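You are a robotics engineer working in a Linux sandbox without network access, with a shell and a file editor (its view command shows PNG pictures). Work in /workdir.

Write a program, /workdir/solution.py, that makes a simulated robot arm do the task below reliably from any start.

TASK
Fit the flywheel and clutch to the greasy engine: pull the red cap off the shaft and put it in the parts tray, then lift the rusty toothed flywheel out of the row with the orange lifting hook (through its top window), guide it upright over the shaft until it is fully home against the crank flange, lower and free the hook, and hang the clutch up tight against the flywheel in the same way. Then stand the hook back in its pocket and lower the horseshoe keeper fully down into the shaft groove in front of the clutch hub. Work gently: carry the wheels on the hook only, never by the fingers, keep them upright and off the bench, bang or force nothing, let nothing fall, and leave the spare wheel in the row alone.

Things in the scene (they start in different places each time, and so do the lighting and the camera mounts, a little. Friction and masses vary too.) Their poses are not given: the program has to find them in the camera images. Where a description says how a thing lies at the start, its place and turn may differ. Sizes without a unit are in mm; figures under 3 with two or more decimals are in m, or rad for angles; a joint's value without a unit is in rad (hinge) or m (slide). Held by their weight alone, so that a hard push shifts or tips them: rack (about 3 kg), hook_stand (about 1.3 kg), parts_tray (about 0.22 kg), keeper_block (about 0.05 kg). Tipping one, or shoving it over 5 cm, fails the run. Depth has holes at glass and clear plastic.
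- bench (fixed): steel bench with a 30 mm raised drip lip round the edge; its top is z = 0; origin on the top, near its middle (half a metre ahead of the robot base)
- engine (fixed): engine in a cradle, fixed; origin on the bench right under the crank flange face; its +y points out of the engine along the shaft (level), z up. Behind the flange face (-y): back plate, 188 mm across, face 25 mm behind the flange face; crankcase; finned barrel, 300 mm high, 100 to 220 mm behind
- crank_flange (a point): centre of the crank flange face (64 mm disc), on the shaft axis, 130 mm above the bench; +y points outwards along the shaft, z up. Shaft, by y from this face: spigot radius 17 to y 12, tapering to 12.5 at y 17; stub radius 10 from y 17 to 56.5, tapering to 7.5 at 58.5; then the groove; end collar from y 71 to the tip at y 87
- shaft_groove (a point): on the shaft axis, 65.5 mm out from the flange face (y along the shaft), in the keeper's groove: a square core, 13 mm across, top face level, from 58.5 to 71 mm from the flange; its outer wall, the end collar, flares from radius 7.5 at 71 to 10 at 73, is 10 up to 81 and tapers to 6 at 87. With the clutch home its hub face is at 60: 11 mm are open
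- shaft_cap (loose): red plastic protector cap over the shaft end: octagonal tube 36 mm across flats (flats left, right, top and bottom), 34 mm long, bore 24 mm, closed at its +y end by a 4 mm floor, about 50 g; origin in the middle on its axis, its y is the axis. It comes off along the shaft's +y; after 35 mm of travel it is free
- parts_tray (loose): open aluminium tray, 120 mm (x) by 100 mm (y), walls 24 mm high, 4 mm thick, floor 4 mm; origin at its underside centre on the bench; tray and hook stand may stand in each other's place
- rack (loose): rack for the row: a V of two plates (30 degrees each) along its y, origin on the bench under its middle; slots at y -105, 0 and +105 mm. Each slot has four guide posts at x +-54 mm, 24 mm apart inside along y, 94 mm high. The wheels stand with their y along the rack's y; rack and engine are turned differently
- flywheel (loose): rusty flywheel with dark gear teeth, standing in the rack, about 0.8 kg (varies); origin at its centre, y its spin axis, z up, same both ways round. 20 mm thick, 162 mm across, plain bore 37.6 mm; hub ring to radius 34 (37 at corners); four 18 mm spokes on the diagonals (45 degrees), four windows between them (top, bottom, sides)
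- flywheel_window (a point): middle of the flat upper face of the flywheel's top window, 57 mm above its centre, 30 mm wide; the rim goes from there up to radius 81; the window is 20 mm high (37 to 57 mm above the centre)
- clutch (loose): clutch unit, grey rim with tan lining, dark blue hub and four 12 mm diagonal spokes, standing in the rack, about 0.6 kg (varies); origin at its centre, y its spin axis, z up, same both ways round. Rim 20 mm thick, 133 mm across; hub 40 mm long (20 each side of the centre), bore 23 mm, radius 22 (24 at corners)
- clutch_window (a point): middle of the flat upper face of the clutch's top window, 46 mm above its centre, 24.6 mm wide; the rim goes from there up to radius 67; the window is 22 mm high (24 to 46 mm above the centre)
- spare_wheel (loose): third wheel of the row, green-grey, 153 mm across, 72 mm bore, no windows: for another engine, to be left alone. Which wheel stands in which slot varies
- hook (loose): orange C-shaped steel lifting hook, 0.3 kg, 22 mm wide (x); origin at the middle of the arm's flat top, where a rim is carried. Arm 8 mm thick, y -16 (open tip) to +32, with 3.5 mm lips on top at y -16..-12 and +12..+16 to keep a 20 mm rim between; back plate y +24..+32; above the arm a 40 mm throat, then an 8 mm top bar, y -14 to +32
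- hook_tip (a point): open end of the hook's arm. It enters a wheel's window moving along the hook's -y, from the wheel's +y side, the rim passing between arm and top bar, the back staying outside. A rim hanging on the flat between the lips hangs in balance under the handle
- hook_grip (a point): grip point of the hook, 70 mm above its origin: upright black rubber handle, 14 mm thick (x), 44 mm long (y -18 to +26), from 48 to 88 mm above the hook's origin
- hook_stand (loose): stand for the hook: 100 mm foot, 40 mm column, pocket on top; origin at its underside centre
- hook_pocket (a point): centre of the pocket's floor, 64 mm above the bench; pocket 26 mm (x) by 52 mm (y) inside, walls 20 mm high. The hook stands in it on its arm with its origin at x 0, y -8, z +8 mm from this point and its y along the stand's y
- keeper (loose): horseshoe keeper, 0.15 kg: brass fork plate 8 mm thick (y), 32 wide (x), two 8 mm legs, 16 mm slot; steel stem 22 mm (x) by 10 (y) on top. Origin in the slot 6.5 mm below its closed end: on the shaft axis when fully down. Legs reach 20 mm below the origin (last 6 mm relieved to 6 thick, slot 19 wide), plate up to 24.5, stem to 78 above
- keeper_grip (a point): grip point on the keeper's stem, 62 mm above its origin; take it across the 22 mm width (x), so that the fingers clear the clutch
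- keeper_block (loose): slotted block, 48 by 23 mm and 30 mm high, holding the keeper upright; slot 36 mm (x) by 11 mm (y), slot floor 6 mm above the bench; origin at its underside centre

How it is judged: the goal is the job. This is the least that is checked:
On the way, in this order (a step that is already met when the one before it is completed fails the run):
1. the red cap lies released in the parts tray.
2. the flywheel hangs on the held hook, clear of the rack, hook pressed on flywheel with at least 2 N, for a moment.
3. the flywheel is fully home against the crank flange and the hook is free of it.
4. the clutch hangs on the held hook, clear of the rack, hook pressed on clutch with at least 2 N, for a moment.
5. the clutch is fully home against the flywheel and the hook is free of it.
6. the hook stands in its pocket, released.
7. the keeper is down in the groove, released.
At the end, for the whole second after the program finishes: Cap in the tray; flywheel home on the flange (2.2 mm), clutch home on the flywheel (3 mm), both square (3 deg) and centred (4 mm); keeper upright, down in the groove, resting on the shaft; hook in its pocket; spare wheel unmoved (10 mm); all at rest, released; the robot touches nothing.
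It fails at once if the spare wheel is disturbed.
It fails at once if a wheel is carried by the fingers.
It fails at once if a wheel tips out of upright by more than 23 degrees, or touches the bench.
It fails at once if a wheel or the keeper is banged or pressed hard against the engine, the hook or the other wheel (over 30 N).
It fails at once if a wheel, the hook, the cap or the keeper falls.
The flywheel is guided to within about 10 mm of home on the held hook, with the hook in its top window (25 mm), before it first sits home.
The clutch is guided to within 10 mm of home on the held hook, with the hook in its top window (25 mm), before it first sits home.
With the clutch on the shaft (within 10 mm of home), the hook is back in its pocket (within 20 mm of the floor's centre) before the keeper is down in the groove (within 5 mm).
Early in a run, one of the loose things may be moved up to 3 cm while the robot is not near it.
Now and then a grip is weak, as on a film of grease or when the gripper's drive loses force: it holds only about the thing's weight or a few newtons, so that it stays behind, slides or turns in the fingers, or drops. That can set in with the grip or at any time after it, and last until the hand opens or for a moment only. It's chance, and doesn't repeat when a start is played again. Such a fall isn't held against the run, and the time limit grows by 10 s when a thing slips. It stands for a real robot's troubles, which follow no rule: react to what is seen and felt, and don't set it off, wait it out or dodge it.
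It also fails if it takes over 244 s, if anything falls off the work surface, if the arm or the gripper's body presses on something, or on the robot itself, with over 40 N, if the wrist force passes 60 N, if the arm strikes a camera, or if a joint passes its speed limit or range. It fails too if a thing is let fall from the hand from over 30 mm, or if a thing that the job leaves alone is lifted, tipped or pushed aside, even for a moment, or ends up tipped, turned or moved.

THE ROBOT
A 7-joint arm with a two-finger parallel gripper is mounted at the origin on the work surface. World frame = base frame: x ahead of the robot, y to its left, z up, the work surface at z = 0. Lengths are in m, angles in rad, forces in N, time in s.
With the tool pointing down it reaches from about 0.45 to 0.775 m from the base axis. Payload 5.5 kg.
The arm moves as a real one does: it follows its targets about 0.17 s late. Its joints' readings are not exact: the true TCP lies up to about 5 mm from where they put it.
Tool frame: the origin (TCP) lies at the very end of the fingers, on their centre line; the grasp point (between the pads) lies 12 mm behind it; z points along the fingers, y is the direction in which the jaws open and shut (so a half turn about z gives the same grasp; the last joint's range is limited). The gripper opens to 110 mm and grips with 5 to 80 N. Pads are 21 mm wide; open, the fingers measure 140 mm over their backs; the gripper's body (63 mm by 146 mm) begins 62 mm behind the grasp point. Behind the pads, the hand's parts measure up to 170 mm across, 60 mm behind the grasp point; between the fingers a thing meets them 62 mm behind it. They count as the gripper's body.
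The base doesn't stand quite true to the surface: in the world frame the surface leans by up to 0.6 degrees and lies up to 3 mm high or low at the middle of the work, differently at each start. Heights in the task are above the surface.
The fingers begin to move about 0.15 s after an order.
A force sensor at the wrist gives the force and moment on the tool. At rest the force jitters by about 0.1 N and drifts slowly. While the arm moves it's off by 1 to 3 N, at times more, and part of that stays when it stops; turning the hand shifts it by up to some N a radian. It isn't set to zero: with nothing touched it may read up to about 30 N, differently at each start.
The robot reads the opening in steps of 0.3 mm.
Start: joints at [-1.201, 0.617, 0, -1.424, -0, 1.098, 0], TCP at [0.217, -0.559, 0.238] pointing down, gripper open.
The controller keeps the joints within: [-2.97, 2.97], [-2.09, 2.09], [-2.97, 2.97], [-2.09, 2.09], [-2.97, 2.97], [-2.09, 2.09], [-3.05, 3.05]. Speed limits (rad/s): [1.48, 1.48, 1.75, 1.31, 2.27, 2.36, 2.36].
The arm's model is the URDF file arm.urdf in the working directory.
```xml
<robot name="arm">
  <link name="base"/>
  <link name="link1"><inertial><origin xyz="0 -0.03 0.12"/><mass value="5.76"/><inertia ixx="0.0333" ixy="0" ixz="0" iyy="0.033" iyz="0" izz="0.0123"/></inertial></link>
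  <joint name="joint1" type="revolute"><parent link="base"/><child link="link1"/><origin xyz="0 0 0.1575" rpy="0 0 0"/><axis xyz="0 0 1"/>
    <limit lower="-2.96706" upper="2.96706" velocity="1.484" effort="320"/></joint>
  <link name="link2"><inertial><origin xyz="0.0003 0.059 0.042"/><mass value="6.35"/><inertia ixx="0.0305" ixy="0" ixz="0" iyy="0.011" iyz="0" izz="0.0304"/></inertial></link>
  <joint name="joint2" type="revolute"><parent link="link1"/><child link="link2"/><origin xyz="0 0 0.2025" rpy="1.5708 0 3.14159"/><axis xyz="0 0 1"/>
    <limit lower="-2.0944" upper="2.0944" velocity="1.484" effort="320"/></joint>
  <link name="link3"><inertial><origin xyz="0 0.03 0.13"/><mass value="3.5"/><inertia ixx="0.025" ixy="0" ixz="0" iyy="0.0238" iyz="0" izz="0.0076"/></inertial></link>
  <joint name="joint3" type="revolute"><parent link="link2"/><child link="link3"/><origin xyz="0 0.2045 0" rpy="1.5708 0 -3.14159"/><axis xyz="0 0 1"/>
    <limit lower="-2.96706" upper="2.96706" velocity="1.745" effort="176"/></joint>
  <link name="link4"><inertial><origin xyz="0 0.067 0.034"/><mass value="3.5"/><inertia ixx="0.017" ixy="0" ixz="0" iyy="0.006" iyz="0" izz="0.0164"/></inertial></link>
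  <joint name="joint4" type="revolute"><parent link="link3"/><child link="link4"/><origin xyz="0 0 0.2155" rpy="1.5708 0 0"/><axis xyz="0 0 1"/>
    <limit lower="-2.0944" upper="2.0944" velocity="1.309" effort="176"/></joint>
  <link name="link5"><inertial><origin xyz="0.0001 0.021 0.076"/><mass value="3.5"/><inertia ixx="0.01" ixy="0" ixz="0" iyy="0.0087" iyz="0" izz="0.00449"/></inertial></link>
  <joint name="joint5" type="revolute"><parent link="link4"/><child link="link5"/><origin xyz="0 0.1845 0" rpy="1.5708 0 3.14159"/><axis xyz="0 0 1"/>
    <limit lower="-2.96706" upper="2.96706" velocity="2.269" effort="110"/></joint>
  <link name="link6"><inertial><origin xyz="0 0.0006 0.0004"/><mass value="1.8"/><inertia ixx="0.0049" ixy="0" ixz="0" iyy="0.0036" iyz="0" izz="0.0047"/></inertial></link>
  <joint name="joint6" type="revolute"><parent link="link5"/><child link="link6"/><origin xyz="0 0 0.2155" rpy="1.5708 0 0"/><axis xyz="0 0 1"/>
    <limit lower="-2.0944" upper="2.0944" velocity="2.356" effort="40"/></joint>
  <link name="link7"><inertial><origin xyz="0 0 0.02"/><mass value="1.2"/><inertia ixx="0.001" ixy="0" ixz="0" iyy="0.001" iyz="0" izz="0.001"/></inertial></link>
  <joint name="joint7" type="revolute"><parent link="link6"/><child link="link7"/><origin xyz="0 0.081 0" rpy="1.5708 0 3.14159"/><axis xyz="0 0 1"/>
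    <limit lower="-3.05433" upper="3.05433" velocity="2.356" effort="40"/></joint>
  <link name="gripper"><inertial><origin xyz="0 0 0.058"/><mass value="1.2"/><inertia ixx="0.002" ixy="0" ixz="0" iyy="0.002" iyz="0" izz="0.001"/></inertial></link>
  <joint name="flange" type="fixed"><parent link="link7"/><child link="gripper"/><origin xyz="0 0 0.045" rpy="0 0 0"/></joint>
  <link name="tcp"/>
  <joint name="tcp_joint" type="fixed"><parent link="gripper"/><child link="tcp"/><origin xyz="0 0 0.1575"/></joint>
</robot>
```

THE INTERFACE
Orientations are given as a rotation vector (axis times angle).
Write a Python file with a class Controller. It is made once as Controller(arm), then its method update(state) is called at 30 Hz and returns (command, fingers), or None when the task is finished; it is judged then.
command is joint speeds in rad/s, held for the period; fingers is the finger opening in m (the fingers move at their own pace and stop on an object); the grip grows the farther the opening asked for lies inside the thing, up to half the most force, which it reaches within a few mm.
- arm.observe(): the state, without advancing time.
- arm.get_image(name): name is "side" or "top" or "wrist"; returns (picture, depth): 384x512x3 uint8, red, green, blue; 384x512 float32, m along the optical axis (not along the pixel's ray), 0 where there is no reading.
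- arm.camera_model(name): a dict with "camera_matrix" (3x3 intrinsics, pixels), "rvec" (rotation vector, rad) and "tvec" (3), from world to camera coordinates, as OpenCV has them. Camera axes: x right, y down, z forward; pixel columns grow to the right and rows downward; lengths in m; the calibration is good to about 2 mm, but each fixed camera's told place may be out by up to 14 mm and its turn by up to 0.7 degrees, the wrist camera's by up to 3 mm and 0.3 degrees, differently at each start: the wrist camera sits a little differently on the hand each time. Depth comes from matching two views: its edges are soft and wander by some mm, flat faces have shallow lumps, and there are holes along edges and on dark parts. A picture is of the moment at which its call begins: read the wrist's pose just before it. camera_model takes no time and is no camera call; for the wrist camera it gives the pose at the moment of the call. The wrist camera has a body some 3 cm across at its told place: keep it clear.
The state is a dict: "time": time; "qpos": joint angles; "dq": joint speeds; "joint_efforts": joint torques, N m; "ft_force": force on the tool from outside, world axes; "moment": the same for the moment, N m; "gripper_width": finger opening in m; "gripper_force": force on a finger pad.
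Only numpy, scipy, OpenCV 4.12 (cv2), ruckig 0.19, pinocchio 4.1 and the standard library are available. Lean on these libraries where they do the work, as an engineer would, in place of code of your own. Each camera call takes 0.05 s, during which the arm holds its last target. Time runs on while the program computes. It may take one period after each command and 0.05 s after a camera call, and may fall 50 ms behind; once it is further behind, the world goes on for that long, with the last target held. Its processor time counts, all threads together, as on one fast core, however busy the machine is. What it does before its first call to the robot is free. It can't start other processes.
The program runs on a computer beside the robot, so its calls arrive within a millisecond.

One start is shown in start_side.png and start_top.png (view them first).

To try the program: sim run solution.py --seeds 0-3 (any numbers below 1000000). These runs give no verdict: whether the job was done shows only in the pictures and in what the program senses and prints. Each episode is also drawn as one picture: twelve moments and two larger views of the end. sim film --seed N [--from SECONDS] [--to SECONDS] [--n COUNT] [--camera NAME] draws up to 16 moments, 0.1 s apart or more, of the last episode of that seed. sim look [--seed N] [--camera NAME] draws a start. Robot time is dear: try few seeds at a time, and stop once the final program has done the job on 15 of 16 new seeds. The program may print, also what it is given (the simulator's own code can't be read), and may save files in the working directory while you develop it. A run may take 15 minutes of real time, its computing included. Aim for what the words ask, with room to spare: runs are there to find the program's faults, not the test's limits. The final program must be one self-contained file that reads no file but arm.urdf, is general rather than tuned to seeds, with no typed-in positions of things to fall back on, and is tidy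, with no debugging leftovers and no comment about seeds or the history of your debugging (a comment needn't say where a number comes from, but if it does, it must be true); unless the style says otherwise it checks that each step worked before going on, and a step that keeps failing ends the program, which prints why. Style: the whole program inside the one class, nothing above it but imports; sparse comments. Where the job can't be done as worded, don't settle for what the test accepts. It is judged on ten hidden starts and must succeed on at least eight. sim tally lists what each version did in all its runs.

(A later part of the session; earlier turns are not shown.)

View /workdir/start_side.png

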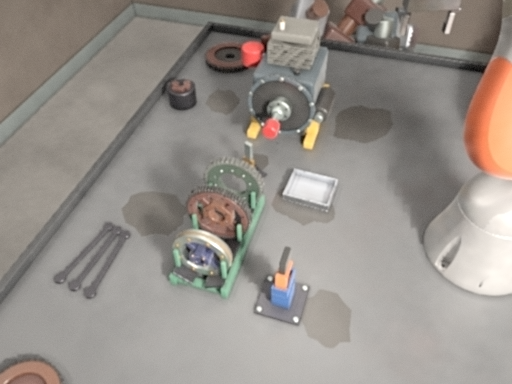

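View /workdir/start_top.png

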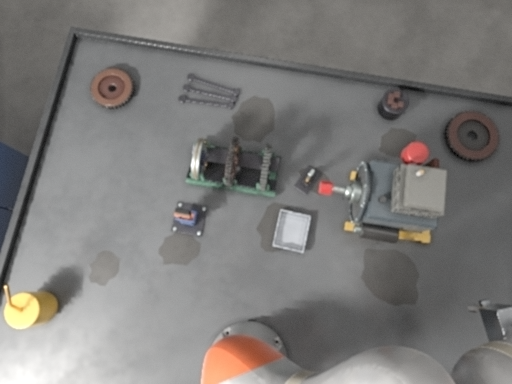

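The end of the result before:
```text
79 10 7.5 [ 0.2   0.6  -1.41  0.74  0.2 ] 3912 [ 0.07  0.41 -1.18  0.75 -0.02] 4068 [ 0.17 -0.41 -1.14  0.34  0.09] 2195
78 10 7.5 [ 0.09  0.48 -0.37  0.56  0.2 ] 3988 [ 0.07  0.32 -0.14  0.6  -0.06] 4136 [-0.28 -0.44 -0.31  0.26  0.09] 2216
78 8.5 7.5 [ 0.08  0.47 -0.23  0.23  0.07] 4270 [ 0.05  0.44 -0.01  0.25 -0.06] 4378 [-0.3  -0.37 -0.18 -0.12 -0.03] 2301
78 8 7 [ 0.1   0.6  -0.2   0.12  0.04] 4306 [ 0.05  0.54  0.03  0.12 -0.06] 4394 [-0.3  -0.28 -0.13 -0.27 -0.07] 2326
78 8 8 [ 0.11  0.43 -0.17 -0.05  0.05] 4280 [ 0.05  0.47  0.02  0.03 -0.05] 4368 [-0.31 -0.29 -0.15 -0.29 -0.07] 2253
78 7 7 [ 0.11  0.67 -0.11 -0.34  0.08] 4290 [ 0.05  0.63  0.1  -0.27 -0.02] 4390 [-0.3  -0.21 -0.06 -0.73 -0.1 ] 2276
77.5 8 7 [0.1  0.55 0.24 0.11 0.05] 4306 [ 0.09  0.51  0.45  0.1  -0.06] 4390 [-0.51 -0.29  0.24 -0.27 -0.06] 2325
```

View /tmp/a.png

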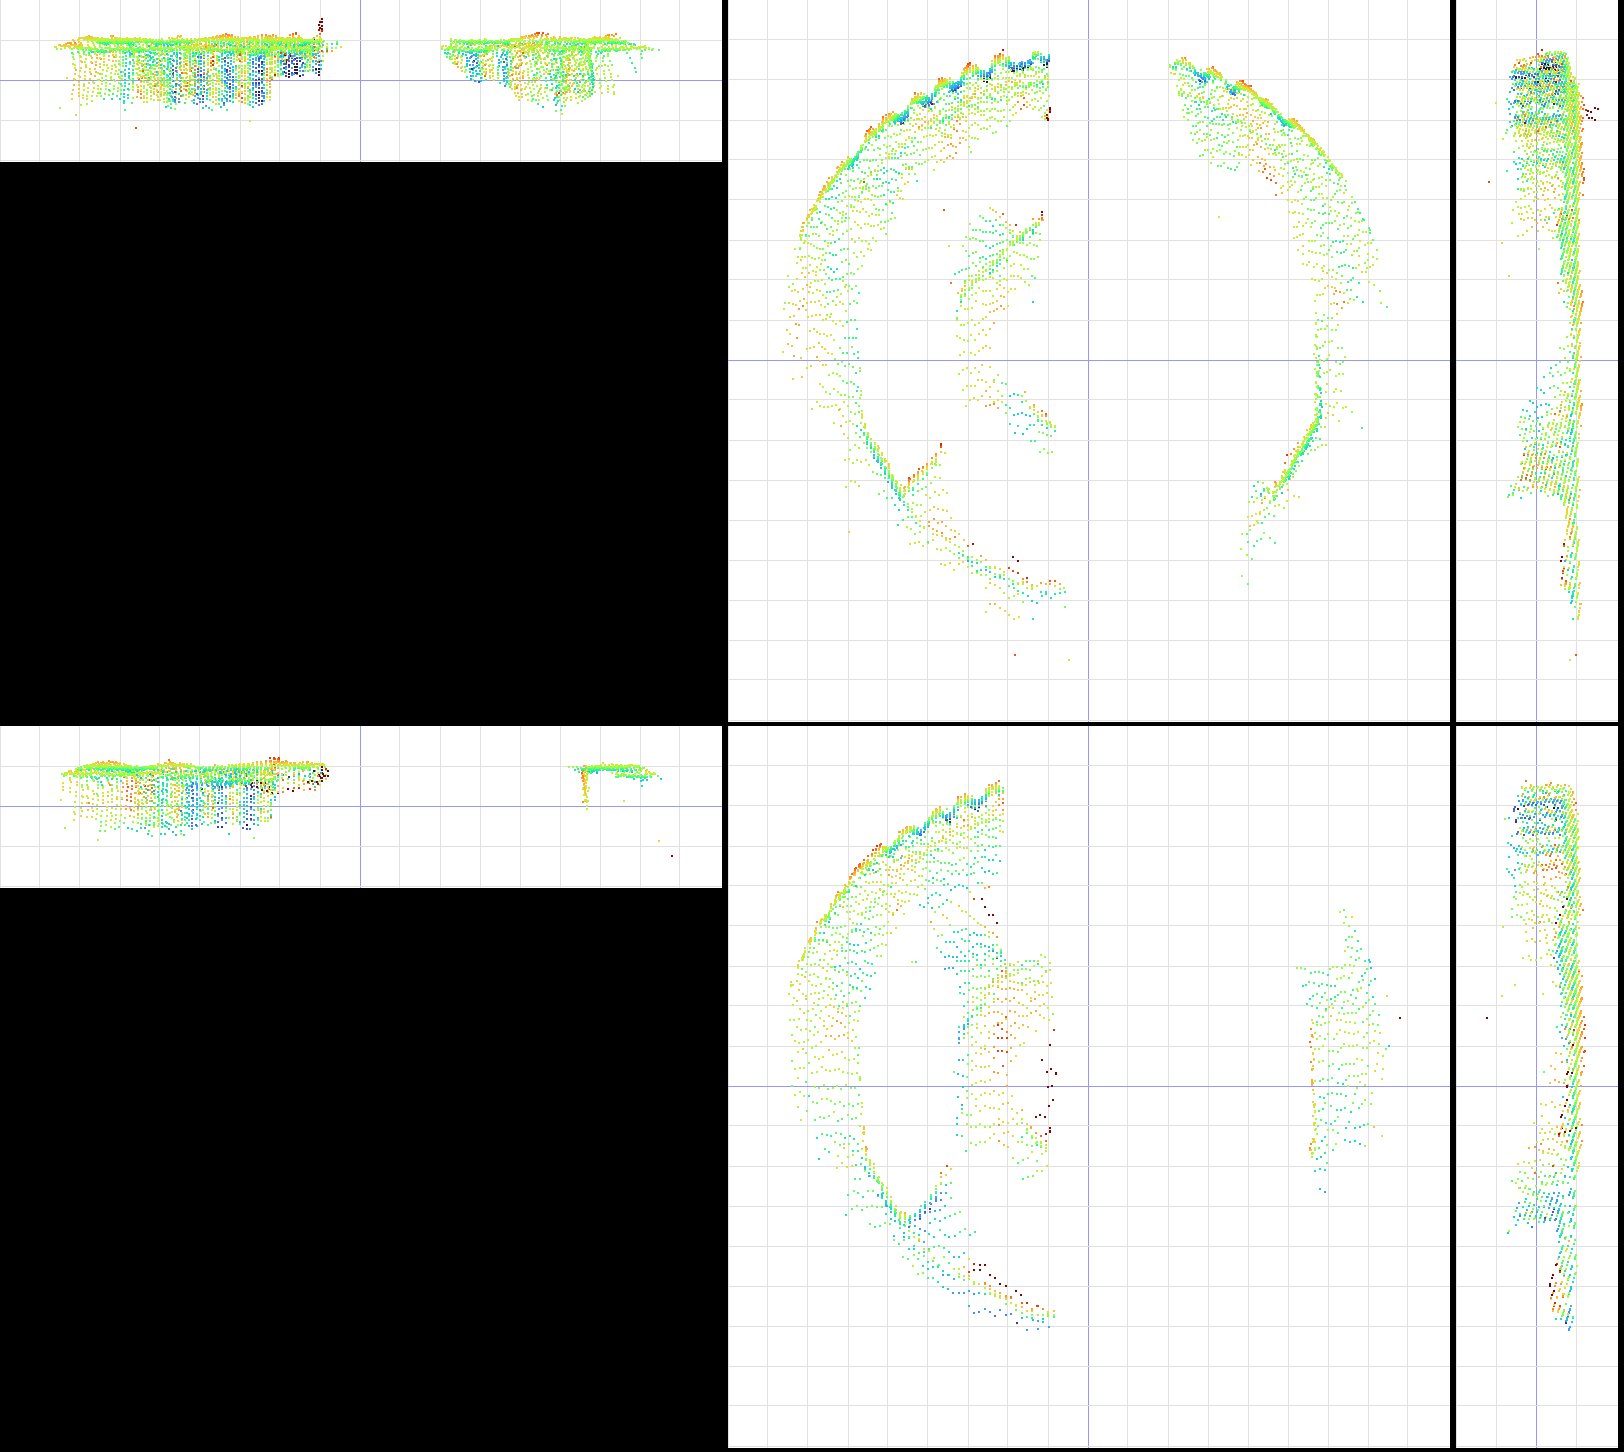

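```bash
cd /workdir; python3 - <<'E'
s=open('solution.py').read()
a=s.index('    FLYWHEEL = Simple'); b=s.index('    def __init__')
s=s[:a]+'''    # radius and face: the outline as the camera sees it (teeth averaged) and the end of the full-thickness rim
    FLYWHEEL = SimpleNamespace(name="flywheel", radius=78, face=71, window=57, hub=34, bore=18.8, half_length=10,
                               spoke=18, seat=17, home=10, racked=102)
    CLUTCH = SimpleNamespace(name="clutch", radius=66.5, face=66.5, window=46, hub=22, bore=11.5, half_length=20,
                             spoke=12, seat=10, home=40, racked=85)
    SHAFT_HEIGHT = 130
    SHAFT_TIP = 87
    CAP_ON_SHAFT = 75
    GROOVE = 65.5
    HOOK_HEIGHT = 72
    KEEPER_HEIGHT = 26
    ROW_TOP = 186
    WHEEL_ENVELOPE = 84
    TIP_GAP = 4  # between the shaft's tip and a wheel that comes down in front of it
    HOOK_DROP = 8  # from the top of a window to the hook's flat while it goes in or out
    HOOK_CLEAR = 40  # from a wheel's middle plane to the withdrawn hook
    HOOK_GRIP = (0, -4, -54)  # the hook's origin in the hand
    TOUCH_SPEED = 1.5  # the arm is stiff: a rigid touch peaks at some 4 N for each mm/s

'''+s[b:]
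s=s.replace('''        self.hook_in_hand = None
        self.steps''','''        self.hook_in_hand = None
        self.hanging = None
        self.steps''')
a=s.index('    def job(self):'); b=s.index('    def retry(')
s=s[:a]+'''    def job(self):
        self.calibrate_camera()
        yield from self.retry("surveying the bench", self.survey)
        yield from self.retry("measuring the engine", self.measure_engine)
        yield from self.retry("putting the cap in the tray", self.stow_cap)
        yield from self.retry("making way for the wheels", self.make_way)
        for wheel in (self.FLYWHEEL, self.CLUTCH):
            yield from self.retry(f"lifting the {wheel.name}", self.lift_wheel, wheel)
            yield from self.carry_wheel(wheel)
            yield from self.retry(f"seating the {wheel.name}", self.seat_wheel, wheel)
        yield from self.retry("standing the hook in its pocket", self.return_hook)
        yield from self.retry("fitting the keeper", self.fit_keeper)

'''+s[b:]
s=s.replace('''        self.poses["cap"] = engine @ self.frame(y=self.CAP_ON_SHAFT)

    def stow_cap''','''        self.poses["cap"] = engine @ self.frame(y=self.CAP_ON_SHAFT)

    def stow_cap''')
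a=s.index('    def stow_cap(self):'); b=s.index('    # Motion')
s=s[:a]+'''    # The cap

    def stow_cap(self):
        cap = yield from self.search_cap()
        if cap is None:
            return "it is not to be seen"
        if self.in_tray(cap):
            return None
        on_shaft = np.linalg.norm(self.local(self.poses["engine"], cap[:3, 3])[::2]) < 8
        trouble = yield from (self.pull_cap(cap) if on_shaft else self.pick_cap(cap))
        if trouble is None:
            trouble = yield from self.place_cap()
        if trouble:
            yield from self.release(56)
            yield from self.rise(210)
        return trouble

    def search_cap(self):
        if self.spot("cap", [self.look()]) is None:
            self.opening = 110.
            last = self.poses.pop("cap")
            if self.spot("cap", (yield from self.overview())) is None:
                self.poses["cap"] = last
                return None
            yield from self.travel(self.frame(*self.poses["cap"][:2, 3], 300), 380)
            return self.spot("cap", [self.look()])
        return self.poses["cap"]

    def in_tray(self, cap):
        x, y, z = np.abs(self.local(self.poses["tray"], cap[:3, 3]))
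        return x < 42 and y < 32 and z < 27

    def held_cap(self):
        view = self.look()
        cap, count = self.fit(self.cap_shape, view.hand @ self.frame(z=11), [self.only(view, self.red(view))],
                              (self.Y, self.Z, self.RX), (20, 8, 3))
        return np.linalg.inv(view.hand) @ cap if count > 500 and self.width() > 32 else None

    def pull_cap(self, cap):
        engine = self.poses["engine"]
        grasp = engine @ self.frame(*self.local(engine, cap[:3, 3])) @ self.frame(z=-11)
        self.opening = 56.
        yield from self.travel(grasp @ self.frame(z=45), 0)
        yield from self.go(grasp, 80)
        if not (yield from self.grip(36)):
            return "the fingers missed it"
        for _ in range(4):
            short = self.SHAFT_TIP + 17 + 5 - self.local(engine, cap[:3, 3])[1]
            if short < 0:
                return None
            yield from self.go(self.shifted(self.hand(), engine, y=short + 4), 30, 20)
            held = self.held_cap()
            if held is None:
                break
            cap = self.hand() @ held
            if abs(held[1, 3]) > 5 and self.local(engine, cap[:3, 3])[1] < self.SHAFT_TIP - 3:
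                break
        return "it slipped in the fingers"

    def pick_cap(self, cap):
        view = self.look()
        grasps = [cap @ self.frame(z=-11, rz=turn) for turn in (0, 90, -90, 180)]
        grasps = [grasp @ self.frame(rx=tilt) for tilt in (0, -20, 20) for grasp in grasps]
        grasp = self.roomy(grasps, [self.only(view, ~self.red(view))], 50)
        if grasp is None:
            return "there is no room for the hand around it"
        self.opening = 50.
        yield from self.travel(grasp @ self.frame(z=40), 300, descend_along=grasp)
        yield from self.go(grasp, 40)
        if not (yield from self.grip(35)):
            return "the fingers missed it"

    def place_cap(self):
        yield from self.rise(225)
        views = []
        for y in (-85, 5):
            yield from self.travel(self.poses["tray"] @ self.frame(y=y, z=275), 275)
            views.append(self.look())
            if self.width() < 32:
                return "it fell from the fingers"
        tray = self.spot("tray", views[:1])
        if tray is None:
            return "the tray is not to be seen"
        held = self.held_cap()
        if held is None:
            return "it fell from the fingers"
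        depth = max(-self.world(held, np.array([[0, 17, -18], [0, -17, -18]]))[:, 2].min(), 0)
        places = [tray @ self.frame(x, y, 4 + depth, rz=turn) for turn in (0, 20, -20, 45, -45, -70, -90)
                  for x, y in ((0, 0), (-9, 0), (9, 0), (0, -14), (0, 14), (-9, -14), (-9, 14), (9, -14), (9, 14))]
        place = self.roomy(places, [self.only(v, (v.height > 30) & ~self.red(v)) for v in views], 46)
        if place is None:
            raise RuntimeError("there is no room for the hand over the tray")
        yield from self.travel(place @ self.frame(z=40), 275)
        yield from self.go(place @ self.frame(z=2.5), 60)
        yield from self.touch(place @ self.frame(z=-1))
        yield from self.release(46)
        yield from self.go(place @ self.frame(z=200))
        self.poses["cap"] = place
        cap = self.spot("cap", [self.look()])
        if cap is None or not self.in_tray(cap):
            return "it does not lie in the tray"

    # The hook

    def take_hook(self):
        yield from self.travel(self.poses["hook"] @ self.frame(-25, 0, 140), 230, opening=110.)
        views = [self.look()]
        hook = self.spot("hook", views)
        if hook is None:
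            return "it is not on its stand"
        views.append((yield from self.look_from(hook @ self.frame(70, 5, 135))))
        self.poses["stand"], _ = self.fit(self.stand_shape, hook, views)
        hook, _ = self.fit(self.hook_shape, hook, views, gates=(5, 3, 2))
        held = self.frame(*self.HOOK_GRIP)
        grasp = self.hand_for(hook, held)
        self.opening = 36.
        yield from self.go(grasp @ self.frame(z=80))
        yield from self.go(grasp, 120)
        if (yield from self.grip(14)):
            self.hook_in_hand = held
            yield from self.go(grasp @ self.frame(z=8), 25)
            if self.measure_hook(self.look()) and self.hook_is_firm():
                yield from self.go(grasp @ self.frame(z=28), 60)
                return None
            yield from self.touch(self.hand_for(hook, self.hook_in_hand), 4)
        self.hook_in_hand = None
        yield from self.release(36)
        yield from self.go(grasp @ self.frame(z=80), 150)
        return "it slipped in the fingers"

    def measure_hook(self, view):
        """Updates the hook's place in the hand. Returns False if it is not there."""
        if self.width() < 11:
            return False
        near = self.only(view, np.abs(self.local(view.hand, view.points)[:, 0]) < 12)
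        before = view.hand @ self.hook_in_hand
        free = (self.Y, self.Z, self.RX)
        hook, count = self.fit(self.hook_shape, before, [near], free, (6, 3, 1.5))
        if count < 2800:
            starts = [view.hand @ self.frame(z=12, rx=tilt) @ self.frame(*self.HOOK_GRIP) @ self.frame(z=-12 - slide)
                      for tilt in (0, -15, 15) for slide in (0, 12, 24)]
            hook, count = max((self.fit(self.hook_shape, start, [near], free, (10, 4, 1.5)) for start in starts),
                              key=lambda fit: fit[1])
        if count < 1000:
            return False
        self.hook_in_hand = np.linalg.inv(view.hand) @ hook
        return True

    def need_hook(self, view):
        if not self.measure_hook(view):
            raise RuntimeError("the hook has fallen from the fingers")

    def hook_is_firm(self):
        moved = np.linalg.norm(self.hook_in_hand[:3, 3] - self.HOOK_GRIP)
        return moved < 2.5 and self.state["gripper_force"] > 25

    def ready_hook(self):
        """Ends with the hook firmly in the hand. A grip that has slipped is renewed at the stand."""
        if self.hook_in_hand is not None and not self.hook_is_firm():
            yield from self.retry("standing the hook down for a new grip", self.return_hook)
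        if self.hook_in_hand is None:
            yield from self.retry("taking the hook", self.take_hook)

    def hook_at(self, pose, **offset):
        return self.hand_for(pose @ self.frame(**offset), self.hook_in_hand)

    def return_hook(self):
        if self.hook_in_hand is None:
            yield from self.retry("taking the hook", self.take_hook)
        yield from self.travel(self.hook_at(self.poses["stand"], x=25, y=-50, z=75), 285)
        view = self.look()
        self.need_hook(view)
        stand, count = self.fit(self.stand_shape, self.poses["stand"], [self.only(view, self.off_hand(view))],
                                gates=(12, 6, 3, 2))
        if count < 500:
            return "the stand is not where it was"
        self.poses["stand"] = self.poses["hook"] = stand
        yield from self.go(self.hook_at(stand, z=50))
        self.need_hook(self.look())
        yield from self.go(self.hook_at(stand, z=23), 100)
        for z, speed in ((17, 4), (2, 15)):
            if (yield from self.touch(self.hook_at(stand, z=z), speed, 3)):
                yield from self.go(self.shifted(self.hand(), stand, z=30), 60, 40)
                return "it caught on the pocket"
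        yield from self.touch(self.hook_at(stand, z=-2))
        yield from self.release(36)
        self.hook_in_hand = None
        view = yield from self.look_from(self.shifted(self.hand(), stand, z=75))
        hook, count = self.fit(self.hook_shape, stand, [self.only(view, self.off_hand(view))])
        if count < 300 or np.linalg.norm(self.local(stand, hook[:3, 3])) > 4:
            return "it does not stand on the pocket's floor"

    # The wheels

    def fit_wheel(self, wheel, pose, views, free=(X, Y, Z, RX, RZ), gates=(6, 3, 2)):
        views = [self.only(view, self.off_hand(view) & ~self.green(view) & (view.height > 55)) for view in views]
        return self.fit(partial(self.wheel_shape, wheel=wheel), pose, views, free, gates)

    def lift_wheel(self, wheel):
        yield from self.ready_hook()
        over = self.ROW_TOP + 90 - wheel.racked
        yield from self.travel(self.poses[wheel.name] @ self.frame(20, -50, over), 285)
        views = [self.look()]
        self.need_hook(views[0])
        if not self.hook_is_firm():
            return "the hook slipped in the fingers"
        pose = self.spot(wheel.name, views)
        if pose is None:
            return "it is not in the rack"
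        views.append((yield from self.look_from(pose @ self.frame(0, self.HOOK_CLEAR, over - 10))))
        pose, _ = self.fit_wheel(wheel, pose, views, (self.X, self.Y, self.Z, self.RZ))
        pose, count = self.fit_wheel(wheel, pose, views, gates=(3, 2))
        if count < 1500:
            return "it is not seen well enough"
        trouble = yield from self.hook_into(wheel, self.standing(views[1], pose @ self.frame(z=wheel.window)), 4)
        if trouble:
            yield from self.rise(285)
        return trouble

    def hook_into(self, wheel, window, lift):
        """Enters the window from above and in front, and raises the wheel a little. On failure the hook is out again."""
        outside = {"y": self.HOOK_CLEAR, "z": -self.HOOK_DROP}
        yield from self.go(self.hook_at(window, y=self.HOOK_CLEAR, z=45))
        yield from self.go(self.hook_at(window, **outside), 100, 6)
        self.need_hook(self.look())
        if not self.hook_is_firm():
            return "the hook slipped in the fingers"
        for y, speed in ((29, 40), (22, 6), (0, 25)):
            if (yield from self.feel(self.hook_at(window, y=y, z=-self.HOOK_DROP), speed, 2.5)):
                yield from self.go(self.hook_at(window, **outside), 25, 25)
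                return "the hook touched something on its way into the window"
        unloaded = yield from self.weigh()
        yield from self.go(self.hook_at(window, z=-2), 20)
        yield from self.go(self.hook_at(window, z=lift), 4, 20)
        weight = (unloaded - (yield from self.weigh()))[2]
        self.need_hook(self.look())
        if weight > 3 and self.hook_is_firm():
            self.hanging = SimpleNamespace(weight=weight, pose=self.hook_in_hand @ self.frame(z=-wheel.window))
            return None
        yield from self.go(self.hook_at(window, z=-self.HOOK_DROP), 6, 20)
        yield from self.go(self.hook_at(window, **outside), 25, 5)
        return "it does not hang on the hook" if self.hook_is_firm() else "the hook slipped in the fingers"

    def measure_hanging(self, wheel):
        """Updates the wheel's pose relative to the hand's target, which takes in the arm's sag under the load."""
        yield from self.wait(0.15)
        view = self.look()
        self.need_hook(view)
        pose = view.hand @ self.hook_in_hand @ self.frame(z=-wheel.window)
        pose, count = self.fit_wheel(wheel, pose, [view], (self.X, self.Y, self.RZ))
        if count < 800:
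            raise RuntimeError(f"the {wheel.name} no longer hangs on the hook")
        self.hanging.pose = np.linalg.inv(self.hand()) @ pose

    def wheel_at(self, **offset):
        return self.hand_for(self.poses["engine"] @ self.frame(**offset), self.hanging.pose)

    def carry_wheel(self, wheel):
        start = self.SHAFT_TIP + wheel.half_length + self.TIP_GAP
        height = self.ROW_TOP + wheel.radius + 15
        limit = 0.5 * self.hanging.weight + 2
        yield from self.go(self.shifted(self.hand(), self.poses[wheel.name], z=height - wheel.racked), 150, limit, 350)
        yield from self.go(self.wheel_at(y=start, z=height - self.SHAFT_HEIGHT), 300, limit, 400)
        yield from self.measure_hanging(wheel)
        yield from self.go(self.wheel_at(y=start), 150, limit, 350)

    def seat_wheel(self, wheel):
        engine = self.poses["engine"]
        sag = wheel.bore - wheel.seat
        if self.hanging is None:
            trouble = yield from self.rehook_on_shaft(wheel)
            if trouble:
                return trouble
        yield from self.measure_hanging(wheel)
        along = self.local(engine, (self.hand() @ self.hanging.pose)[:3, 3])[1]
        yield from self.go(self.wheel_at(y=along), 10)
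        entry = self.SHAFT_TIP + wheel.half_length - 10
        for y, speed in ((entry, 15), (wheel.home + 20, 35), (wheel.home + 2, 12), (wheel.home - 1.2, 4)):
            if y < along and (yield from self.feel(self.wheel_at(y=y), speed, 4)) and y > wheel.home:
                yield from self.go(self.shifted(self.hand(), engine, y=6), 15, 30)
                return "it caught on the shaft"

        x, y, _ = self.local(engine, (self.hand() @ self.hook_in_hand)[:3, 3])
        window = engine @ self.frame(x, y, wheel.window - sag)
        yield from self.go(self.hook_at(window, z=-1), 3, 20)
        self.hanging = None
        self.need_hook(self.look())
        yield from self.go(self.hook_at(window, z=-self.HOOK_DROP), 12, 20)
        yield from self.go(self.hook_at(window, y=self.HOOK_CLEAR, z=-self.HOOK_DROP), 30, 4)
        view = yield from self.look_from(self.hook_at(window, x=-10, y=self.HOOK_CLEAR, z=35))
        self.need_hook(view)
        home = engine @ self.frame(y=wheel.home, z=-sag)
        self.poses[wheel.name], count = self.fit_wheel(wheel, home, [view], gates=(12, 6, 3, 2))
        if count < 500:
            raise RuntimeError(f"the {wheel.name} is not to be seen on the shaft")
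        error = np.linalg.inv(home) @ self.poses[wheel.name]
        if error[1, 3] > 1.3 or np.hypot(error[0, 3], error[2, 3]) > 2.5 or error[1, 1] < np.cos(np.radians(2)):
            return f"it is {error[1, 3]:.1f} mm short of home, or not square"

    def rehook_on_shaft(self, wheel):
        engine, pose = self.poses["engine"], self.poses[wheel.name]
        yield from self.ready_hook()
        window = engine @ self.frame(*self.local(engine, (pose @ self.frame(z=wheel.window))[:3, 3]))
        yield from self.travel(self.hook_at(window, y=self.HOOK_CLEAR, z=45), 285)
        return (yield from self.hook_into(wheel, window, max(1, -self.local(engine, pose[:3, 3])[2])))

    # The keeper

    def way_clearance(self, keeper):
        """The least distance from the keeper to the flywheel on its way down in front of the shaft and along it."""
        x, y, z = np.meshgrid(np.linspace(-11, 11, 7), (-5, 0, 5), (78, 60))
        p = self.local(self.poses["engine"], self.world(keeper, np.c_[x.ravel(), y.ravel(), z.ravel()]))
        return self.disc(p, self.WHEEL_ENVELOPE, (0, self.SHAFT_TIP + self.TIP_GAP + 20)).min()

    def make_way(self):
        """If the keeper stands in the wheels' path, slides it aside in its block by as little as will do."""
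        if self.way_clearance(self.poses["keeper"]) > 45:
            return None
        keeper, views = yield from self.view_keeper()
        if keeper is None:
            return "the keeper is not to be seen"
        if self.way_clearance(keeper) > 3:
            return None
        engine = self.poses["engine"]
        away = np.sign(self.local(engine, keeper[:3, 3])[0])
        shifts = [{"x": away * d * np.cos(angle), "y": d * np.sin(angle)}
                  for d in range(4, 26, 2) for angle in np.radians([0, 30, 60, 90])]
        shift = next((s for s in shifts if self.way_clearance(self.shifted(keeper, engine, **s)) > 9), None)
        if shift is None:
            raise RuntimeError("the keeper stands in the wheels' way")
        held = yield from self.grip_keeper(keeper, views)
        if held is not None:
            grasp = self.hand()
            yield from self.go(self.shifted(grasp, engine, z=1.5), 10)
            yield from self.feel(self.shifted(grasp, engine, z=1.5, **shift), 8, 3)
            yield from self.touch(self.shifted(self.hand(), engine, z=-1.5))
        yield from self.leave_keeper()
        keeper, _ = yield from self.view_keeper()
        if keeper is None or self.way_clearance(keeper) < 3:
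            return "the keeper still stands in the way"

    def view_keeper(self):
        x, y, _ = self.poses["keeper"][:3, 3]
        yield from self.travel(self.frame(x - 20, y - 50, 345), 345, opening=110.)
        views = [self.look()]
        if self.spot("keeper", views) is None:
            return None, views
        x, y, _ = self.poses["keeper"][:3, 3]
        views.append((yield from self.look_from(self.frame(x - 25, y + 20, 250))))
        return self.spot("keeper", views), views

    def grip_keeper(self, keeper, views):
        """Returns the keeper's pose in the hand, or None if the fingers missed it."""
        others = [self.only(view, self.keeper_shape(self.local(keeper, view.points)) > 8) for view in views]
        grasps = [keeper @ self.frame(z=z, rx=tilt) @ self.frame(z=-12)
                  for tilt in (0, -10, 10, -20, 20, -30, -40) for z in (64, 70)]
        grasp = self.roomy(grasps, others, 40)
        if grasp is None:
            raise RuntimeError("there is no room for the hand around the keeper")
        held = np.linalg.inv(grasp) @ keeper
        self.opening = 40.
        yield from self.travel(grasp @ self.frame(z=45), 250, descend_along=grasp)
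        keeper, _ = self.fit(self.keeper_shape, keeper, [views[-1], self.look()], gates=(4, 2))
        grasp = self.hand_for(keeper, held)
        yield from self.go(grasp @ self.frame(z=35), 60)
        yield from self.go(grasp, 60, 6)
        return held if (yield from self.grip(22)) else None

    def leave_keeper(self):
        yield from self.release(40)
        yield from self.go(self.hand() @ self.frame(z=50), 100)

    def held_keeper(self, held):
        if self.width() < 19:
            return None
        view = self.look()
        near = self.only(view, np.abs(self.local(view.hand, view.points)[:, 0]) < 17)
        near = self.only(near, self.fingers_shape(self.local(view.hand, near.points), view.opening) > 1.5)
        keeper, count = self.fit(self.keeper_shape, view.hand @ held, [near], (self.Y, self.Z, self.RX), (12, 6, 3, 1.5))
        return np.linalg.inv(view.hand) @ keeper if count > 300 else None

    def fit_keeper(self):
        engine = self.poses["engine"]
        keeper, views = yield from self.view_keeper()
        if keeper is None:
            return "it is not in its block"
        wanted = yield from self.grip_keeper(keeper, views)
        if wanted is None:
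            yield from self.leave_keeper()
            return "the fingers missed it"
        grasp = self.hand()
        yield from self.go(self.shifted(grasp, keeper, z=10), 25)
        held = self.held_keeper(wanted)
        if held is None or np.linalg.norm((held - wanted)[:3, 3]) > 3 or self.state["gripper_force"] < 25:
            if held is not None:
                yield from self.touch(self.hand_for(grasp @ wanted, held), 4)
            yield from self.leave_keeper()
            return "it slipped in the fingers"
        yield from self.go(self.shifted(grasp, keeper, z=35), 80)

        groove = engine @ self.frame(y=self.GROOVE + 0.3)
        yield from self.travel(self.hand_for(groove @ self.frame(y=6, z=60), held), 320)
        for y in (0, 1.5, -1.5):
            held = self.held_keeper(held)
            if held is None:
                raise RuntimeError("the keeper has fallen from the fingers")
            yield from self.go(self.hand_for(groove @ self.frame(y=y, z=46), held), 50)
            caught = yield from self.touch(self.hand_for(groove @ self.frame(y=y, z=2), held), 5, 3)
            if not caught:
                break
            yield from self.go(self.hand_for(groove @ self.frame(y=y, z=55), held), 30, 40)
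        else:
            raise RuntimeError("the keeper does not go into the groove")
        yield from self.touch(self.hand_for(groove @ self.frame(y=y, z=-2), held))
        yield from self.leave_keeper()
        view = self.look()
        keeper, count = self.fit(self.keeper_shape, groove, [self.only(view, self.off_hand(view))],
                                 (self.X, self.Y, self.Z, self.RX), (5, 3, 1.5))
        if count < 200 or np.linalg.norm(self.local(groove, keeper[:3, 3])) > 3.5:
            raise RuntimeError("the keeper is not down in the groove")

'''+s[b:]
s=s.replace('''    def survey(self):
        yield from self.rise(380)
        views = []
        for y in sorted((-170, 60, 290), key=lambda y: abs(y - self.hand()[1, 3])):
            views.append((yield from self.look_from(self.frame(540, y, 380))))
        for name''','''    def overview(self):
        views = []
        for y in (-170, 60, 290):
            yield from self.travel(self.frame(540, y, 380), 380)
            views.append(self.look())
        return views

    def survey(self):
        views = yield from self.overview()
        for name''')
s=s.replace('''        for t in np.arange(self.PERIOD, profile.duration + 0.5, self.PERIOD):
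            if stop(self.force() - rest):
                yield from self.halt()
                return False
            if t > profile.duration + self.PERIOD and self.lag() < 0.3:
                break
''','''        for t in np.arange(self.PERIOD, profile.duration + 0.6, self.PERIOD):
            if stop(self.force() - rest):
                yield from self.halt()
                return False
            if t > profile.duration + 0.2 and self.tcp_speed() < 3:
                break
''')
a=s.index('    def lag(self):'); b=s.index('    def halt(')
s=s[:a]+'''    def tcp_speed(self):
        jacobian = pin.computeFrameJacobian(self.model, self.data, self.target, self.tcp, pin.LOCAL_WORLD_ALIGNED)
        return 1000 * np.linalg.norm(jacobian[:3] @ self.state["dq"])

'''+s[b:]
a=s.index('    def rise(self'); b=s.index('    def wait(')
s=s[:a]+'''    def feel(self, goal, speed, limit):
        """Returns True if a force from any side stopped the move."""
        return not (yield from self.move(goal, speed, lambda f: np.linalg.norm(f) > limit))

    def touch(self, goal, speed=TOUCH_SPEED, limit=1.5):
        """Returns True if something from below stopped the move."""
        return not (yield from self.move(goal, speed, lambda f: f[2] > limit or np.linalg.norm(f) > 12))

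    def rise(self, height):
        goal = self.hand()
        if goal[2, 3] < height - 15:
            goal[2, 3] = height
            yield from self.go(goal)

    def travel(self, goal, height, opening=None, descend_along=None):
        """Goes up to a safe height, across, and down to the goal: straight down, or along another pose's z."""
        yield from self.rise(height)
        self.opening = opening or self.opening
        down = np.array([0, 0, 1.]) if descend_along is None else descend_along[:3, 2]
        above = goal.copy()
        above[:3, 3] += down * np.clip(height - goal[2, 3], 0, None if descend_along is None else 80)
        above[2, 3] = max(above[2, 3], height)
        yield from self.go(above)
        if height > goal[2, 3]:
            yield from self.go(goal)

    def reachable(self, goal):
        try:
            q = self.target
            for step in (goal @ self.frame(z=60), goal):
                q = self.inverse(step, q)
            return (np.abs(q) < self.JOINT_RANGE - 0.01).all()
        except RuntimeError:
            return False

    def roomy(self, hands, views, opening):
        """The first reachable hand pose that keeps well clear of the seen points, or failing that the clearest."""
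        points = np.vstack([view.points[self.off_hand(view)][::2] for view in views])
        points = points[np.abs(points - hands[0][:3, 3])[:, :2].max(1) < 220]
        best, most = None, 3
        for hand in hands:
            distances = np.r_[self.hand_shape(self.local(hand, points), opening), np.full(6, np.inf)]
            room = np.partition(distances, 5)[5]
            if room > most and self.reachable(hand):
                best, most = hand, room
                if room > 12:
                    break
        return best

'''+s[b:]
s=s.replace('''    def engine_shape(self, p):''','''    def hand_shape(self, p, opening):
        """Fingers, body and camera, each with the space above it."""
        camera = self.box(p - (-26, 0, 0), 20, (0, 85), (115, 400))
        return np.min([self.box(p, opening / 2 + 15, (-10.5, 10.5), (0, 400)),
                       self.box(p, 73, (-31.5, 31.5), (72, 400)), camera], 0)

    def engine_shape(self, p):''')
s=s.replace('''        rim = self.meet(np.maximum(r - wheel.radius, wheel.window - self.polygon(p, 12)), y - 10)
''','''        rim = self.meet(np.maximum(r - wheel.face, wheel.window - self.polygon(p, 12)), y - 10)
        teeth = self.meet(self.span(r, wheel.window + 5, wheel.radius), y - 8)
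''').replace("y - 7.5)","y - 8)").replace("[rim, hub, spokes]","[rim, teeth, hub, spokes]")
s=s.replace('''finder = {"engine": self.find_engine, "hook"''','''finder = {"engine": self.find_engine, "cap": self.find_cap, "hook"''')
s=s.replace('''    def find_wheel(self''','''    def find_cap(self, scene, views):
        for blob in self.blobs(scene, self.red(scene) & (scene.height < 175)):
            if 28 < blob.length < 52 and blob.width > 24 and blob.top > 28:
                cap = self.standing(scene, blob.pose, blob.top - 18)
                reds = [self.only(view, self.red(view)) for view in views]
                fits = [self.fit(self.cap_shape, cap @ self.frame(rz=turn), reds) for turn in (0, 90)]
                yield max(fits, key=lambda fit: fit[1])

    def find_wheel(self''')
open('solution.py','w').write(s)
E
sim run dev/run.py --seeds 3; cat data/r7989.txt
```

```text
seed 3: ran (146.13 s, 0.43 s of it while the program computed)
  peaks (forces smoothed over 0.04 s; joint_speed as a share of its limit): {'wrist_N': 13.23, 'joint_speed': 0.64}
  printed:
    Job done.
    tag 7989
seed 3 drawn, picture: /workdir/pics/film_28_3.png
1 run
   0.0   fit#0 calibrate_camera fingers_shape n 6585 | d -0.6 0.3 1.6 0.0 0.0 -0.0 | hand -0.6 0.3 1.6 0.0 0.0 -0.0 | h 243.0
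   0.0 == surveying the bench
   6.8   fit#3 find_engine capped_engine_shape n 3790 | d 1.1 2.2 0.3 0.0 0.0 1.2 | hand 15.5 -580.5 -252.1 0.2 -0.8 1.1 | h 131.5
   6.8   fit#3 find_hook shape n 3948 | d 0.6 -7.0 0.5 0.0 0.0 9.4 | hand -190.9 16.2 -310.4 -0.1 0.9 -172.0 | h 71.9
   6.8   fit#3 find_hook shape n 4052 | d 1.9 -0.7 0.5 0.0 0.0 9.3 | hand -188.8 0.5 -310.4 0.1 -0.9 7.9 | h 72.0
   6.8   fit#3 find_keeper shape n 870 | d 2.1 1.1 -0.5 0.0 0.0 -0.6 | hand 156.1 -279.8 -353.6 0.4 -0.8 -12.6 | h 26.1
   6.8 == measuring the engine
  10.2   fit#4 measure_engine capped_engine_shape n 8236 | d 0.2 0.3 -0.4 -0.0 0.0 0.1 | hand -24.7 -56.6 -126.1 22.0 -0.0 0.1 | h 129.2
  11.3   fit#5 measure_engine engine_shape n 11490 | d 0.1 -0.2 -0.5 0.0 0.0 0.0 | hand -24.8 -45.3 -59.4 -0.0 -0.1 0.0 | h 129.5
  11.3 == putting the cap in the tray
  11.3   fit#6 find_cap cap_shape n 952 | d -2.2 -2.0 -0.8 0.0 0.0 -2.8 | hand -26.7 30.5 -60.7 0.1 -0.1 -92.2 | h 128.3
  11.3   fit#6 find_cap cap_shape n 2080 | d -0.4 1.1 -0.9 0.0 0.0 -1.0 | hand -25.1 29.4 -60.9 -0.1 -0.1 -0.4 | h 128.1
  13.5   move v 80 ok peak [-0.4 -0.3 -0.9] grip 56.0 0.0
  16.2   move v 30 ok peak [-0.5 -0.9 -0.2] grip 35.7 40.0
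  16.2   fit#7 held_cap cap_shape n 5120 | d 0.0 0.6 0.0 0.4 0.0 0.0 | hand 0.0 0.6 11.0 0.4 0.0 0.0 | h 128.2
  22.1   fit#10 held_cap cap_shape n 4980 | d 0.0 0.6 0.1 0.2 0.0 0.0 | hand 0.0 0.6 11.1 0.2 0.0 0.0 | h 286.0
  25.6   move v 60 ok peak [ 0.3 -0.4  0.7] grip 35.7 40.0
  27.6   move v 1.5 STOP, left 0.0 -0.0 -1.2 -0.0 -0.0 -0.0 peak [-0.4 -0.1  1.8] grip 35.7 40.0
  29.7   fit#11 find_cap cap_shape n 688 | d 0.3 -1.2 -1.2 0.0 0.0 1.5 | hand 0.1 -1.4 -188.7 0.0 0.0 -1.4 | h 22.0
  29.7   fit#11 find_cap cap_shape n 368 | d -0.3 -2.6 -1.0 0.0 0.0 -0.5 | hand 2.5 -0.6 -188.6 0.0 -0.0 86.6 | h 22.1
  29.7 == making way for the wheels
  29.7 == lifting the flywheel
  29.7 == taking the hook
  33.0   fit#12 find_hook shape n 4924 | d 2.1 -0.9 0.2 0.0 0.0 3.3 | hand 24.0 -0.4 -140.2 0.2 0.1 -2.5 | h 72.2
  33.0   fit#12 find_hook shape n 4514 | d -1.4 -6.5 0.2 0.0 0.0 2.9 | hand 24.8 14.9 -140.2 -0.2 -0.1 177.1 | h 72.2
  34.2   fit#13 take_hook stand_shape n 6180 | d -0.2 -0.2 0.1 0.0 0.0 0.2 | hand -69.9 -5.1 -134.9 0.0 0.0 0.2 | h 72.1
  34.2   fit#13 take_hook hook_shape n 3604 | d -0.0 0.3 -0.1 0.0 0.0 0.2 | hand -69.8 -4.7 -135.1 0.0 0.0 0.2 | h 72.0
  36.6   move v 120 ok peak [-0.1  0.5  1.6] grip 36.0 0.0
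  38.4   move v 25 ok peak [ 0.3  0.3 -3.7] grip 13.9 40.0
  38.4   fit#14 measure_hook hook_shape n 3884 | d -0.0 0.1 0.0 0.2 0.0 0.0 | hand -0.0 -3.9 -54.0 0.2 0.0 0.0 | h 79.7
  39.2   move v 60 ok peak [ 0.4  0.4 -0.8] grip 13.9 40.0
  44.3   fit#15 measure_hook hook_shape n 3722 | d 0.0 0.0 -0.1 -0.1 0.0 0.0 | hand 0.0 -3.8 -54.1 0.1 0.0 -0.0 | h 221.5
  45.5   fit#16 fit_wheel wheel_shape n 4092 | d 0.6 0.6 -0.5 0.0 0.0 0.5 | hand 0.7 -39.2 -164.4 -0.0 -0.0 0.5 | h 101.7
  45.5   fit#16 fit_wheel wheel_shape n 4074 | d -0.0 0.2 -0.0 0.4 0.0 0.0 | hand 0.7 -39.0 -164.4 0.4 -0.0 0.5 | h 101.7
  47.3   move v 100 ok peak [ 0.6 -0.1  1.4] grip 13.9 40.0
  47.3   fit#17 measure_hook hook_shape n 3856 | d 0.0 0.0 0.0 0.0 0.0 0.0 | hand 0.0 -3.8 -54.0 0.1 0.0 0.0 | h 150.7
  48.1   move v 40 ok peak [0.3 0.5 0.4] grip 13.9 40.0
  49.5   move v 6 ok peak [-0.1  0.5  0.2] grip 13.9 40.0
  50.8   move v 25 ok peak [ 0.1 -0.1 -0.7] grip 13.9 40.0
  51.7   move v 20 ok peak [-0.   0.1 -0.5] grip 13.9 40.0
  53.5   move v 4 ok peak [ 0.1 -0.1 -9.1] grip 13.9 40.0
  53.7   fit#18 measure_hook hook_shape n 3782 | d 0.0 -0.0 -0.0 -0.1 0.0 0.0 | hand 0.0 -3.8 -54.1 0.1 0.0 0.0 | h 161.8
  58.3   fit#19 measure_hook hook_shape n 3874 | d -0.0 -0.1 0.1 -0.1 0.0 -0.0 | hand 0.0 -3.9 -54.0 0.0 0.0 0.0 | h 335.1
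  58.3   fit#19 fit_wheel wheel_shape n 4274 | d -0.0 0.1 0.0 0.0 0.0 0.1 | hand -0.0 -3.8 -111.0 0.0 -0.0 0.1 | h 278.1
  60.2 == seating the flywheel
  60.3   fit#20 measure_hook hook_shape n 3834 | d 0.0 0.1 -0.1 0.1 0.0 0.0 | hand 0.0 -3.9 -54.1 0.1 0.0 0.0 | h 186.6
  60.3   fit#20 fit_wheel wheel_shape n 4492 | d -0.1 0.1 -0.0 0.0 0.0 0.1 | hand -0.1 -3.6 -111.1 0.1 -0.0 0.1 | h 129.6
  60.7   move v 10 ok peak [-0.1 -0.2  0.2] grip 13.9 40.0
  61.9   move v 15 ok peak [-0.5 -0.1  0.6] grip 13.9 40.0
  63.9   move v 35 ok peak [0.7 0.6 0.3] grip 13.9 40.0
  65.7   move v 12 ok peak [0.5 0.2 0. ] grip 13.9 40.0
  66.8   move v 4 ok peak [-0.6  1.5  0.3] grip 13.9 40.0
  68.1   move v 3 ok peak [ 0.  -1.3  8.8] grip 13.9 40.0
  68.1   fit#21 measure_hook hook_shape n 3854 | d -0.0 0.2 0.0 0.1 0.0 0.0 | hand 0.0 -3.7 -54.0 0.2 0.0 0.0 | h 183.6
  69.0   move v 12 ok peak [ 0.3 -0.3 -0.2] grip 13.9 40.0
  70.7   move v 30 ok peak [0.6 0.1 0.4] grip 13.9 40.0
  71.7   fit#22 measure_hook hook_shape n 3912 | d 0.0 -0.2 0.0 -0.1 0.0 0.0 | hand 0.0 -3.9 -54.0 0.1 0.0 0.0 | h 219.4
  71.7   fit#22 fit_wheel wheel_shape n 2293 | d -0.5 -0.4 0.1 -0.0 0.0 0.1 | hand 9.1 -42.3 -145.7 0.2 -0.0 0.1 | h 127.8
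  71.7 == lifting the clutch
  74.8   fit#23 measure_hook hook_shape n 3666 | d 0.0 -0.1 -0.0 -0.0 0.0 0.0 | hand 0.0 -4.0 -54.1 0.1 0.0 0.0 | h 221.6
  76.0   fit#24 fit_wheel wheel_shape n 3066 | d 1.1 -0.4 -0.7 0.0 0.0 -1.3 | hand 1.1 -40.2 -181.6 0.0 -0.0 -1.3 | h 84.5
  76.0   fit#24 fit_wheel wheel_shape n 3082 | d -0.1 0.5 0.0 1.4 0.0 -0.0 | hand 1.0 -39.6 -181.6 1.4 -0.0 -1.3 | h 84.5
  78.0   move v 100 ok peak [-0.1  0.2 -1.4] grip 13.9 40.0
  78.0   fit#25 measure_hook hook_shape n 3668 | d -0.0 0.2 -0.0 0.1 0.0 -0.0 | hand 0.0 -3.8 -54.1 0.1 0.0 0.0 | h 122.5
  78.8   move v 40 ok peak [-0.4  0.5 -0.3] grip 13.9 40.0
  80.2   move v 6 ok peak [ 0.   0.7 -0. ] grip 13.9 40.0
  81.5   move v 25 ok peak [-0.5 -0.1  0.5] grip 13.9 40.0
  82.4   move v 20 ok peak [ 0.4 -0.5  0.1] grip 13.9 40.0
  84.1   move v 4 ok peak [-0.1 -0.1 -5.8] grip 13.9 40.0
  84.4   fit#26 measure_hook hook_shape n 3848 | d -0.0 -0.1 0.0 -0.0 0.0 -0.0 | hand 0.0 -3.9 -54.0 0.1 0.0 0.0 | h 133.9
  89.4   fit#27 measure_hook hook_shape n 3772 | d -0.0 0.2 -0.0 0.0 0.0 -0.0 | hand 0.0 -3.7 -54.1 0.2 0.0 0.0 | h 312.7
  89.4   fit#27 fit_wheel wheel_shape n 2938 | d 1.1 0.4 -0.0 0.0 0.0 0.4 | hand 1.1 -3.2 -100.1 0.2 -0.0 0.4 | h 266.7
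  91.2 == seating the clutch
  91.3   fit#28 measure_hook hook_shape n 3826 | d -0.0 -0.1 0.1 -0.0 0.0 -0.0 | hand 0.0 -3.8 -54.0 0.1 0.0 0.0 | h 175.7
  91.3   fit#28 fit_wheel wheel_shape n 2854 | d 1.1 0.6 -0.0 0.0 0.0 0.5 | hand 1.1 -3.1 -100.0 0.1 -0.0 0.5 | h 129.7
  91.7   move v 10 ok peak [ 0.  -0.3  0. ] grip 13.9 40.0
  92.9   move v 15 ok peak [-0.1  0.7  0.1] grip 13.9 40.0
  94.4   move v 35 ok peak [-0.7  0.4  0.1] grip 13.9 40.0
  96.2   move v 12 ok peak [0.8 0.  0.3] grip 13.9 40.0
  97.2   move v 4 ok peak [-0.3  1.8  0.8] grip 13.9 40.0
  98.4   move v 3 ok peak [ 0.  -1.4  4.5] grip 13.9 40.0
  98.4   fit#29 measure_hook hook_shape n 3834 | d 0.0 0.1 -0.1 0.2 0.0 -0.0 | hand 0.0 -3.7 -54.1 0.3 0.0 0.0 | h 172.8
  99.3   move v 12 ok peak [ 0.  -0.1  0.4] grip 13.9 40.0
 101.0   move v 30 ok peak [-0.2  0.7 -0.1] grip 13.9 40.0
 102.0   fit#30 measure_hook hook_shape n 3910 | d 0.0 -0.2 0.1 -0.2 0.0 0.0 | hand 0.0 -3.9 -54.0 0.1 0.0 0.0 | h 208.8
 102.0   fit#30 fit_wheel wheel_shape n 1476 | d 0.7 -0.6 -1.1 0.2 -0.0 0.2 | hand 11.6 -42.0 -136.0 0.6 -0.0 0.2 | h 127.0
 102.0 == standing the hook in its pocket
 106.2   fit#31 measure_hook hook_shape n 3792 | d 0.0 0.3 -0.1 0.2 0.0 0.0 | hand 0.0 -3.6 -54.1 0.4 0.0 0.0 | h 147.2
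 106.2   fit#31 return_hook stand_shape n 5076 | d 0.2 0.9 -0.0 0.0 0.0 -2.1 | hand -24.7 47.2 -129.0 0.1 -0.0 -2.1 | h 72.1
 107.3   fit#32 measure_hook hook_shape n 3864 | d 0.0 -0.3 0.1 -0.2 0.0 0.0 | hand 0.0 -3.9 -54.0 0.2 0.0 0.0 | h 122.2
 108.2   move v 100 ok peak [ 0.  -0.1  1.5] grip 13.9 40.0
 110.0   move v 4 ok peak [ 0.5 -0.1  0.2] grip 13.9 40.0
 111.3   move v 15 ok peak [-0.4 -0.1  0.4] grip 13.9 40.0
 113.1   move v 1.5 STOP, left 0.1 0.1 -1.9 0.0 -0.0 0.0 peak [-0.2 -0.3  2.2] grip 13.9 40.0
 115.1   fit#33 return_hook hook_shape n 1647 | d 0.3 0.2 -0.2 0.0 0.0 1.6 | hand 0.3 -3.5 -129.0 0.2 -0.0 1.6 | h 72.0
 115.1 == fitting the keeper
 119.0   fit#34 find_keeper shape n 109 | d -1.6 -3.0 -1.0 0.0 0.0 3.3 | hand 15.0 48.3 -318.6 0.4 -0.8 -8.7 | h 25.0
 120.4   fit#35 find_keeper shape n 695 | d 1.0 -0.8 -0.9 -0.0 0.0 -0.4 | hand 29.8 -17.4 -223.7 0.4 -0.8 -12.4 | h 25.1
 122.6   fit#36 grip_keeper keeper_shape n 1626 | d 0.4 -0.4 0.8 0.0 0.0 0.3 | hand 0.4 -0.3 -96.4 0.0 -0.0 0.3 | h 25.7
 123.3   move v 60 ok peak [0.1 0.1 0.7] grip 39.9 0.0
 124.4   move v 60 ok peak [-0.3  0.6  0.6] grip 39.9 0.0
 126.2   move v 25 ok peak [-0.2  0.  -1.8] grip 21.6 40.0
 126.2   fit#37 held_keeper keeper_shape n 2528 | d -0.0 0.0 0.2 -0.1 0.0 -0.0 | hand -0.0 0.0 -51.8 -0.1 0.0 -0.0 | h 35.6
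 127.1   move v 80 ok peak [-0.1  0.  -1.2] grip 21.6 40.0
 131.4   fit#38 held_keeper keeper_shape n 2461 | d 0.0 -0.0 0.0 -0.0 0.0 -0.0 | hand -0.0 -0.0 -51.8 -0.2 0.0 -0.0 | h 189.7
 132.2   move v 50 ok peak [0.3 0.2 0.7] grip 21.6 40.0
 141.3   move v 5 ok peak [-0.5  0.4  0.1] grip 21.6 40.0
 142.8   move v 1.5 STOP, left 0.0 -0.0 -2.4 -0.0 -0.0 0.0 peak [-0.6  0.4  1.9] grip 21.6 40.0
 144.6   move v 100 ok peak [ 0.5 -0.2 -1.3] grip 41.6 0.0
 144.6   fit#39 fit_keeper keeper_shape n 1232 | d 0.4 -0.0 0.3 0.2 0.0 0.0 | hand 0.4 -0.0 -101.6 0.1 -0.0 -0.0 | h 129.9
```

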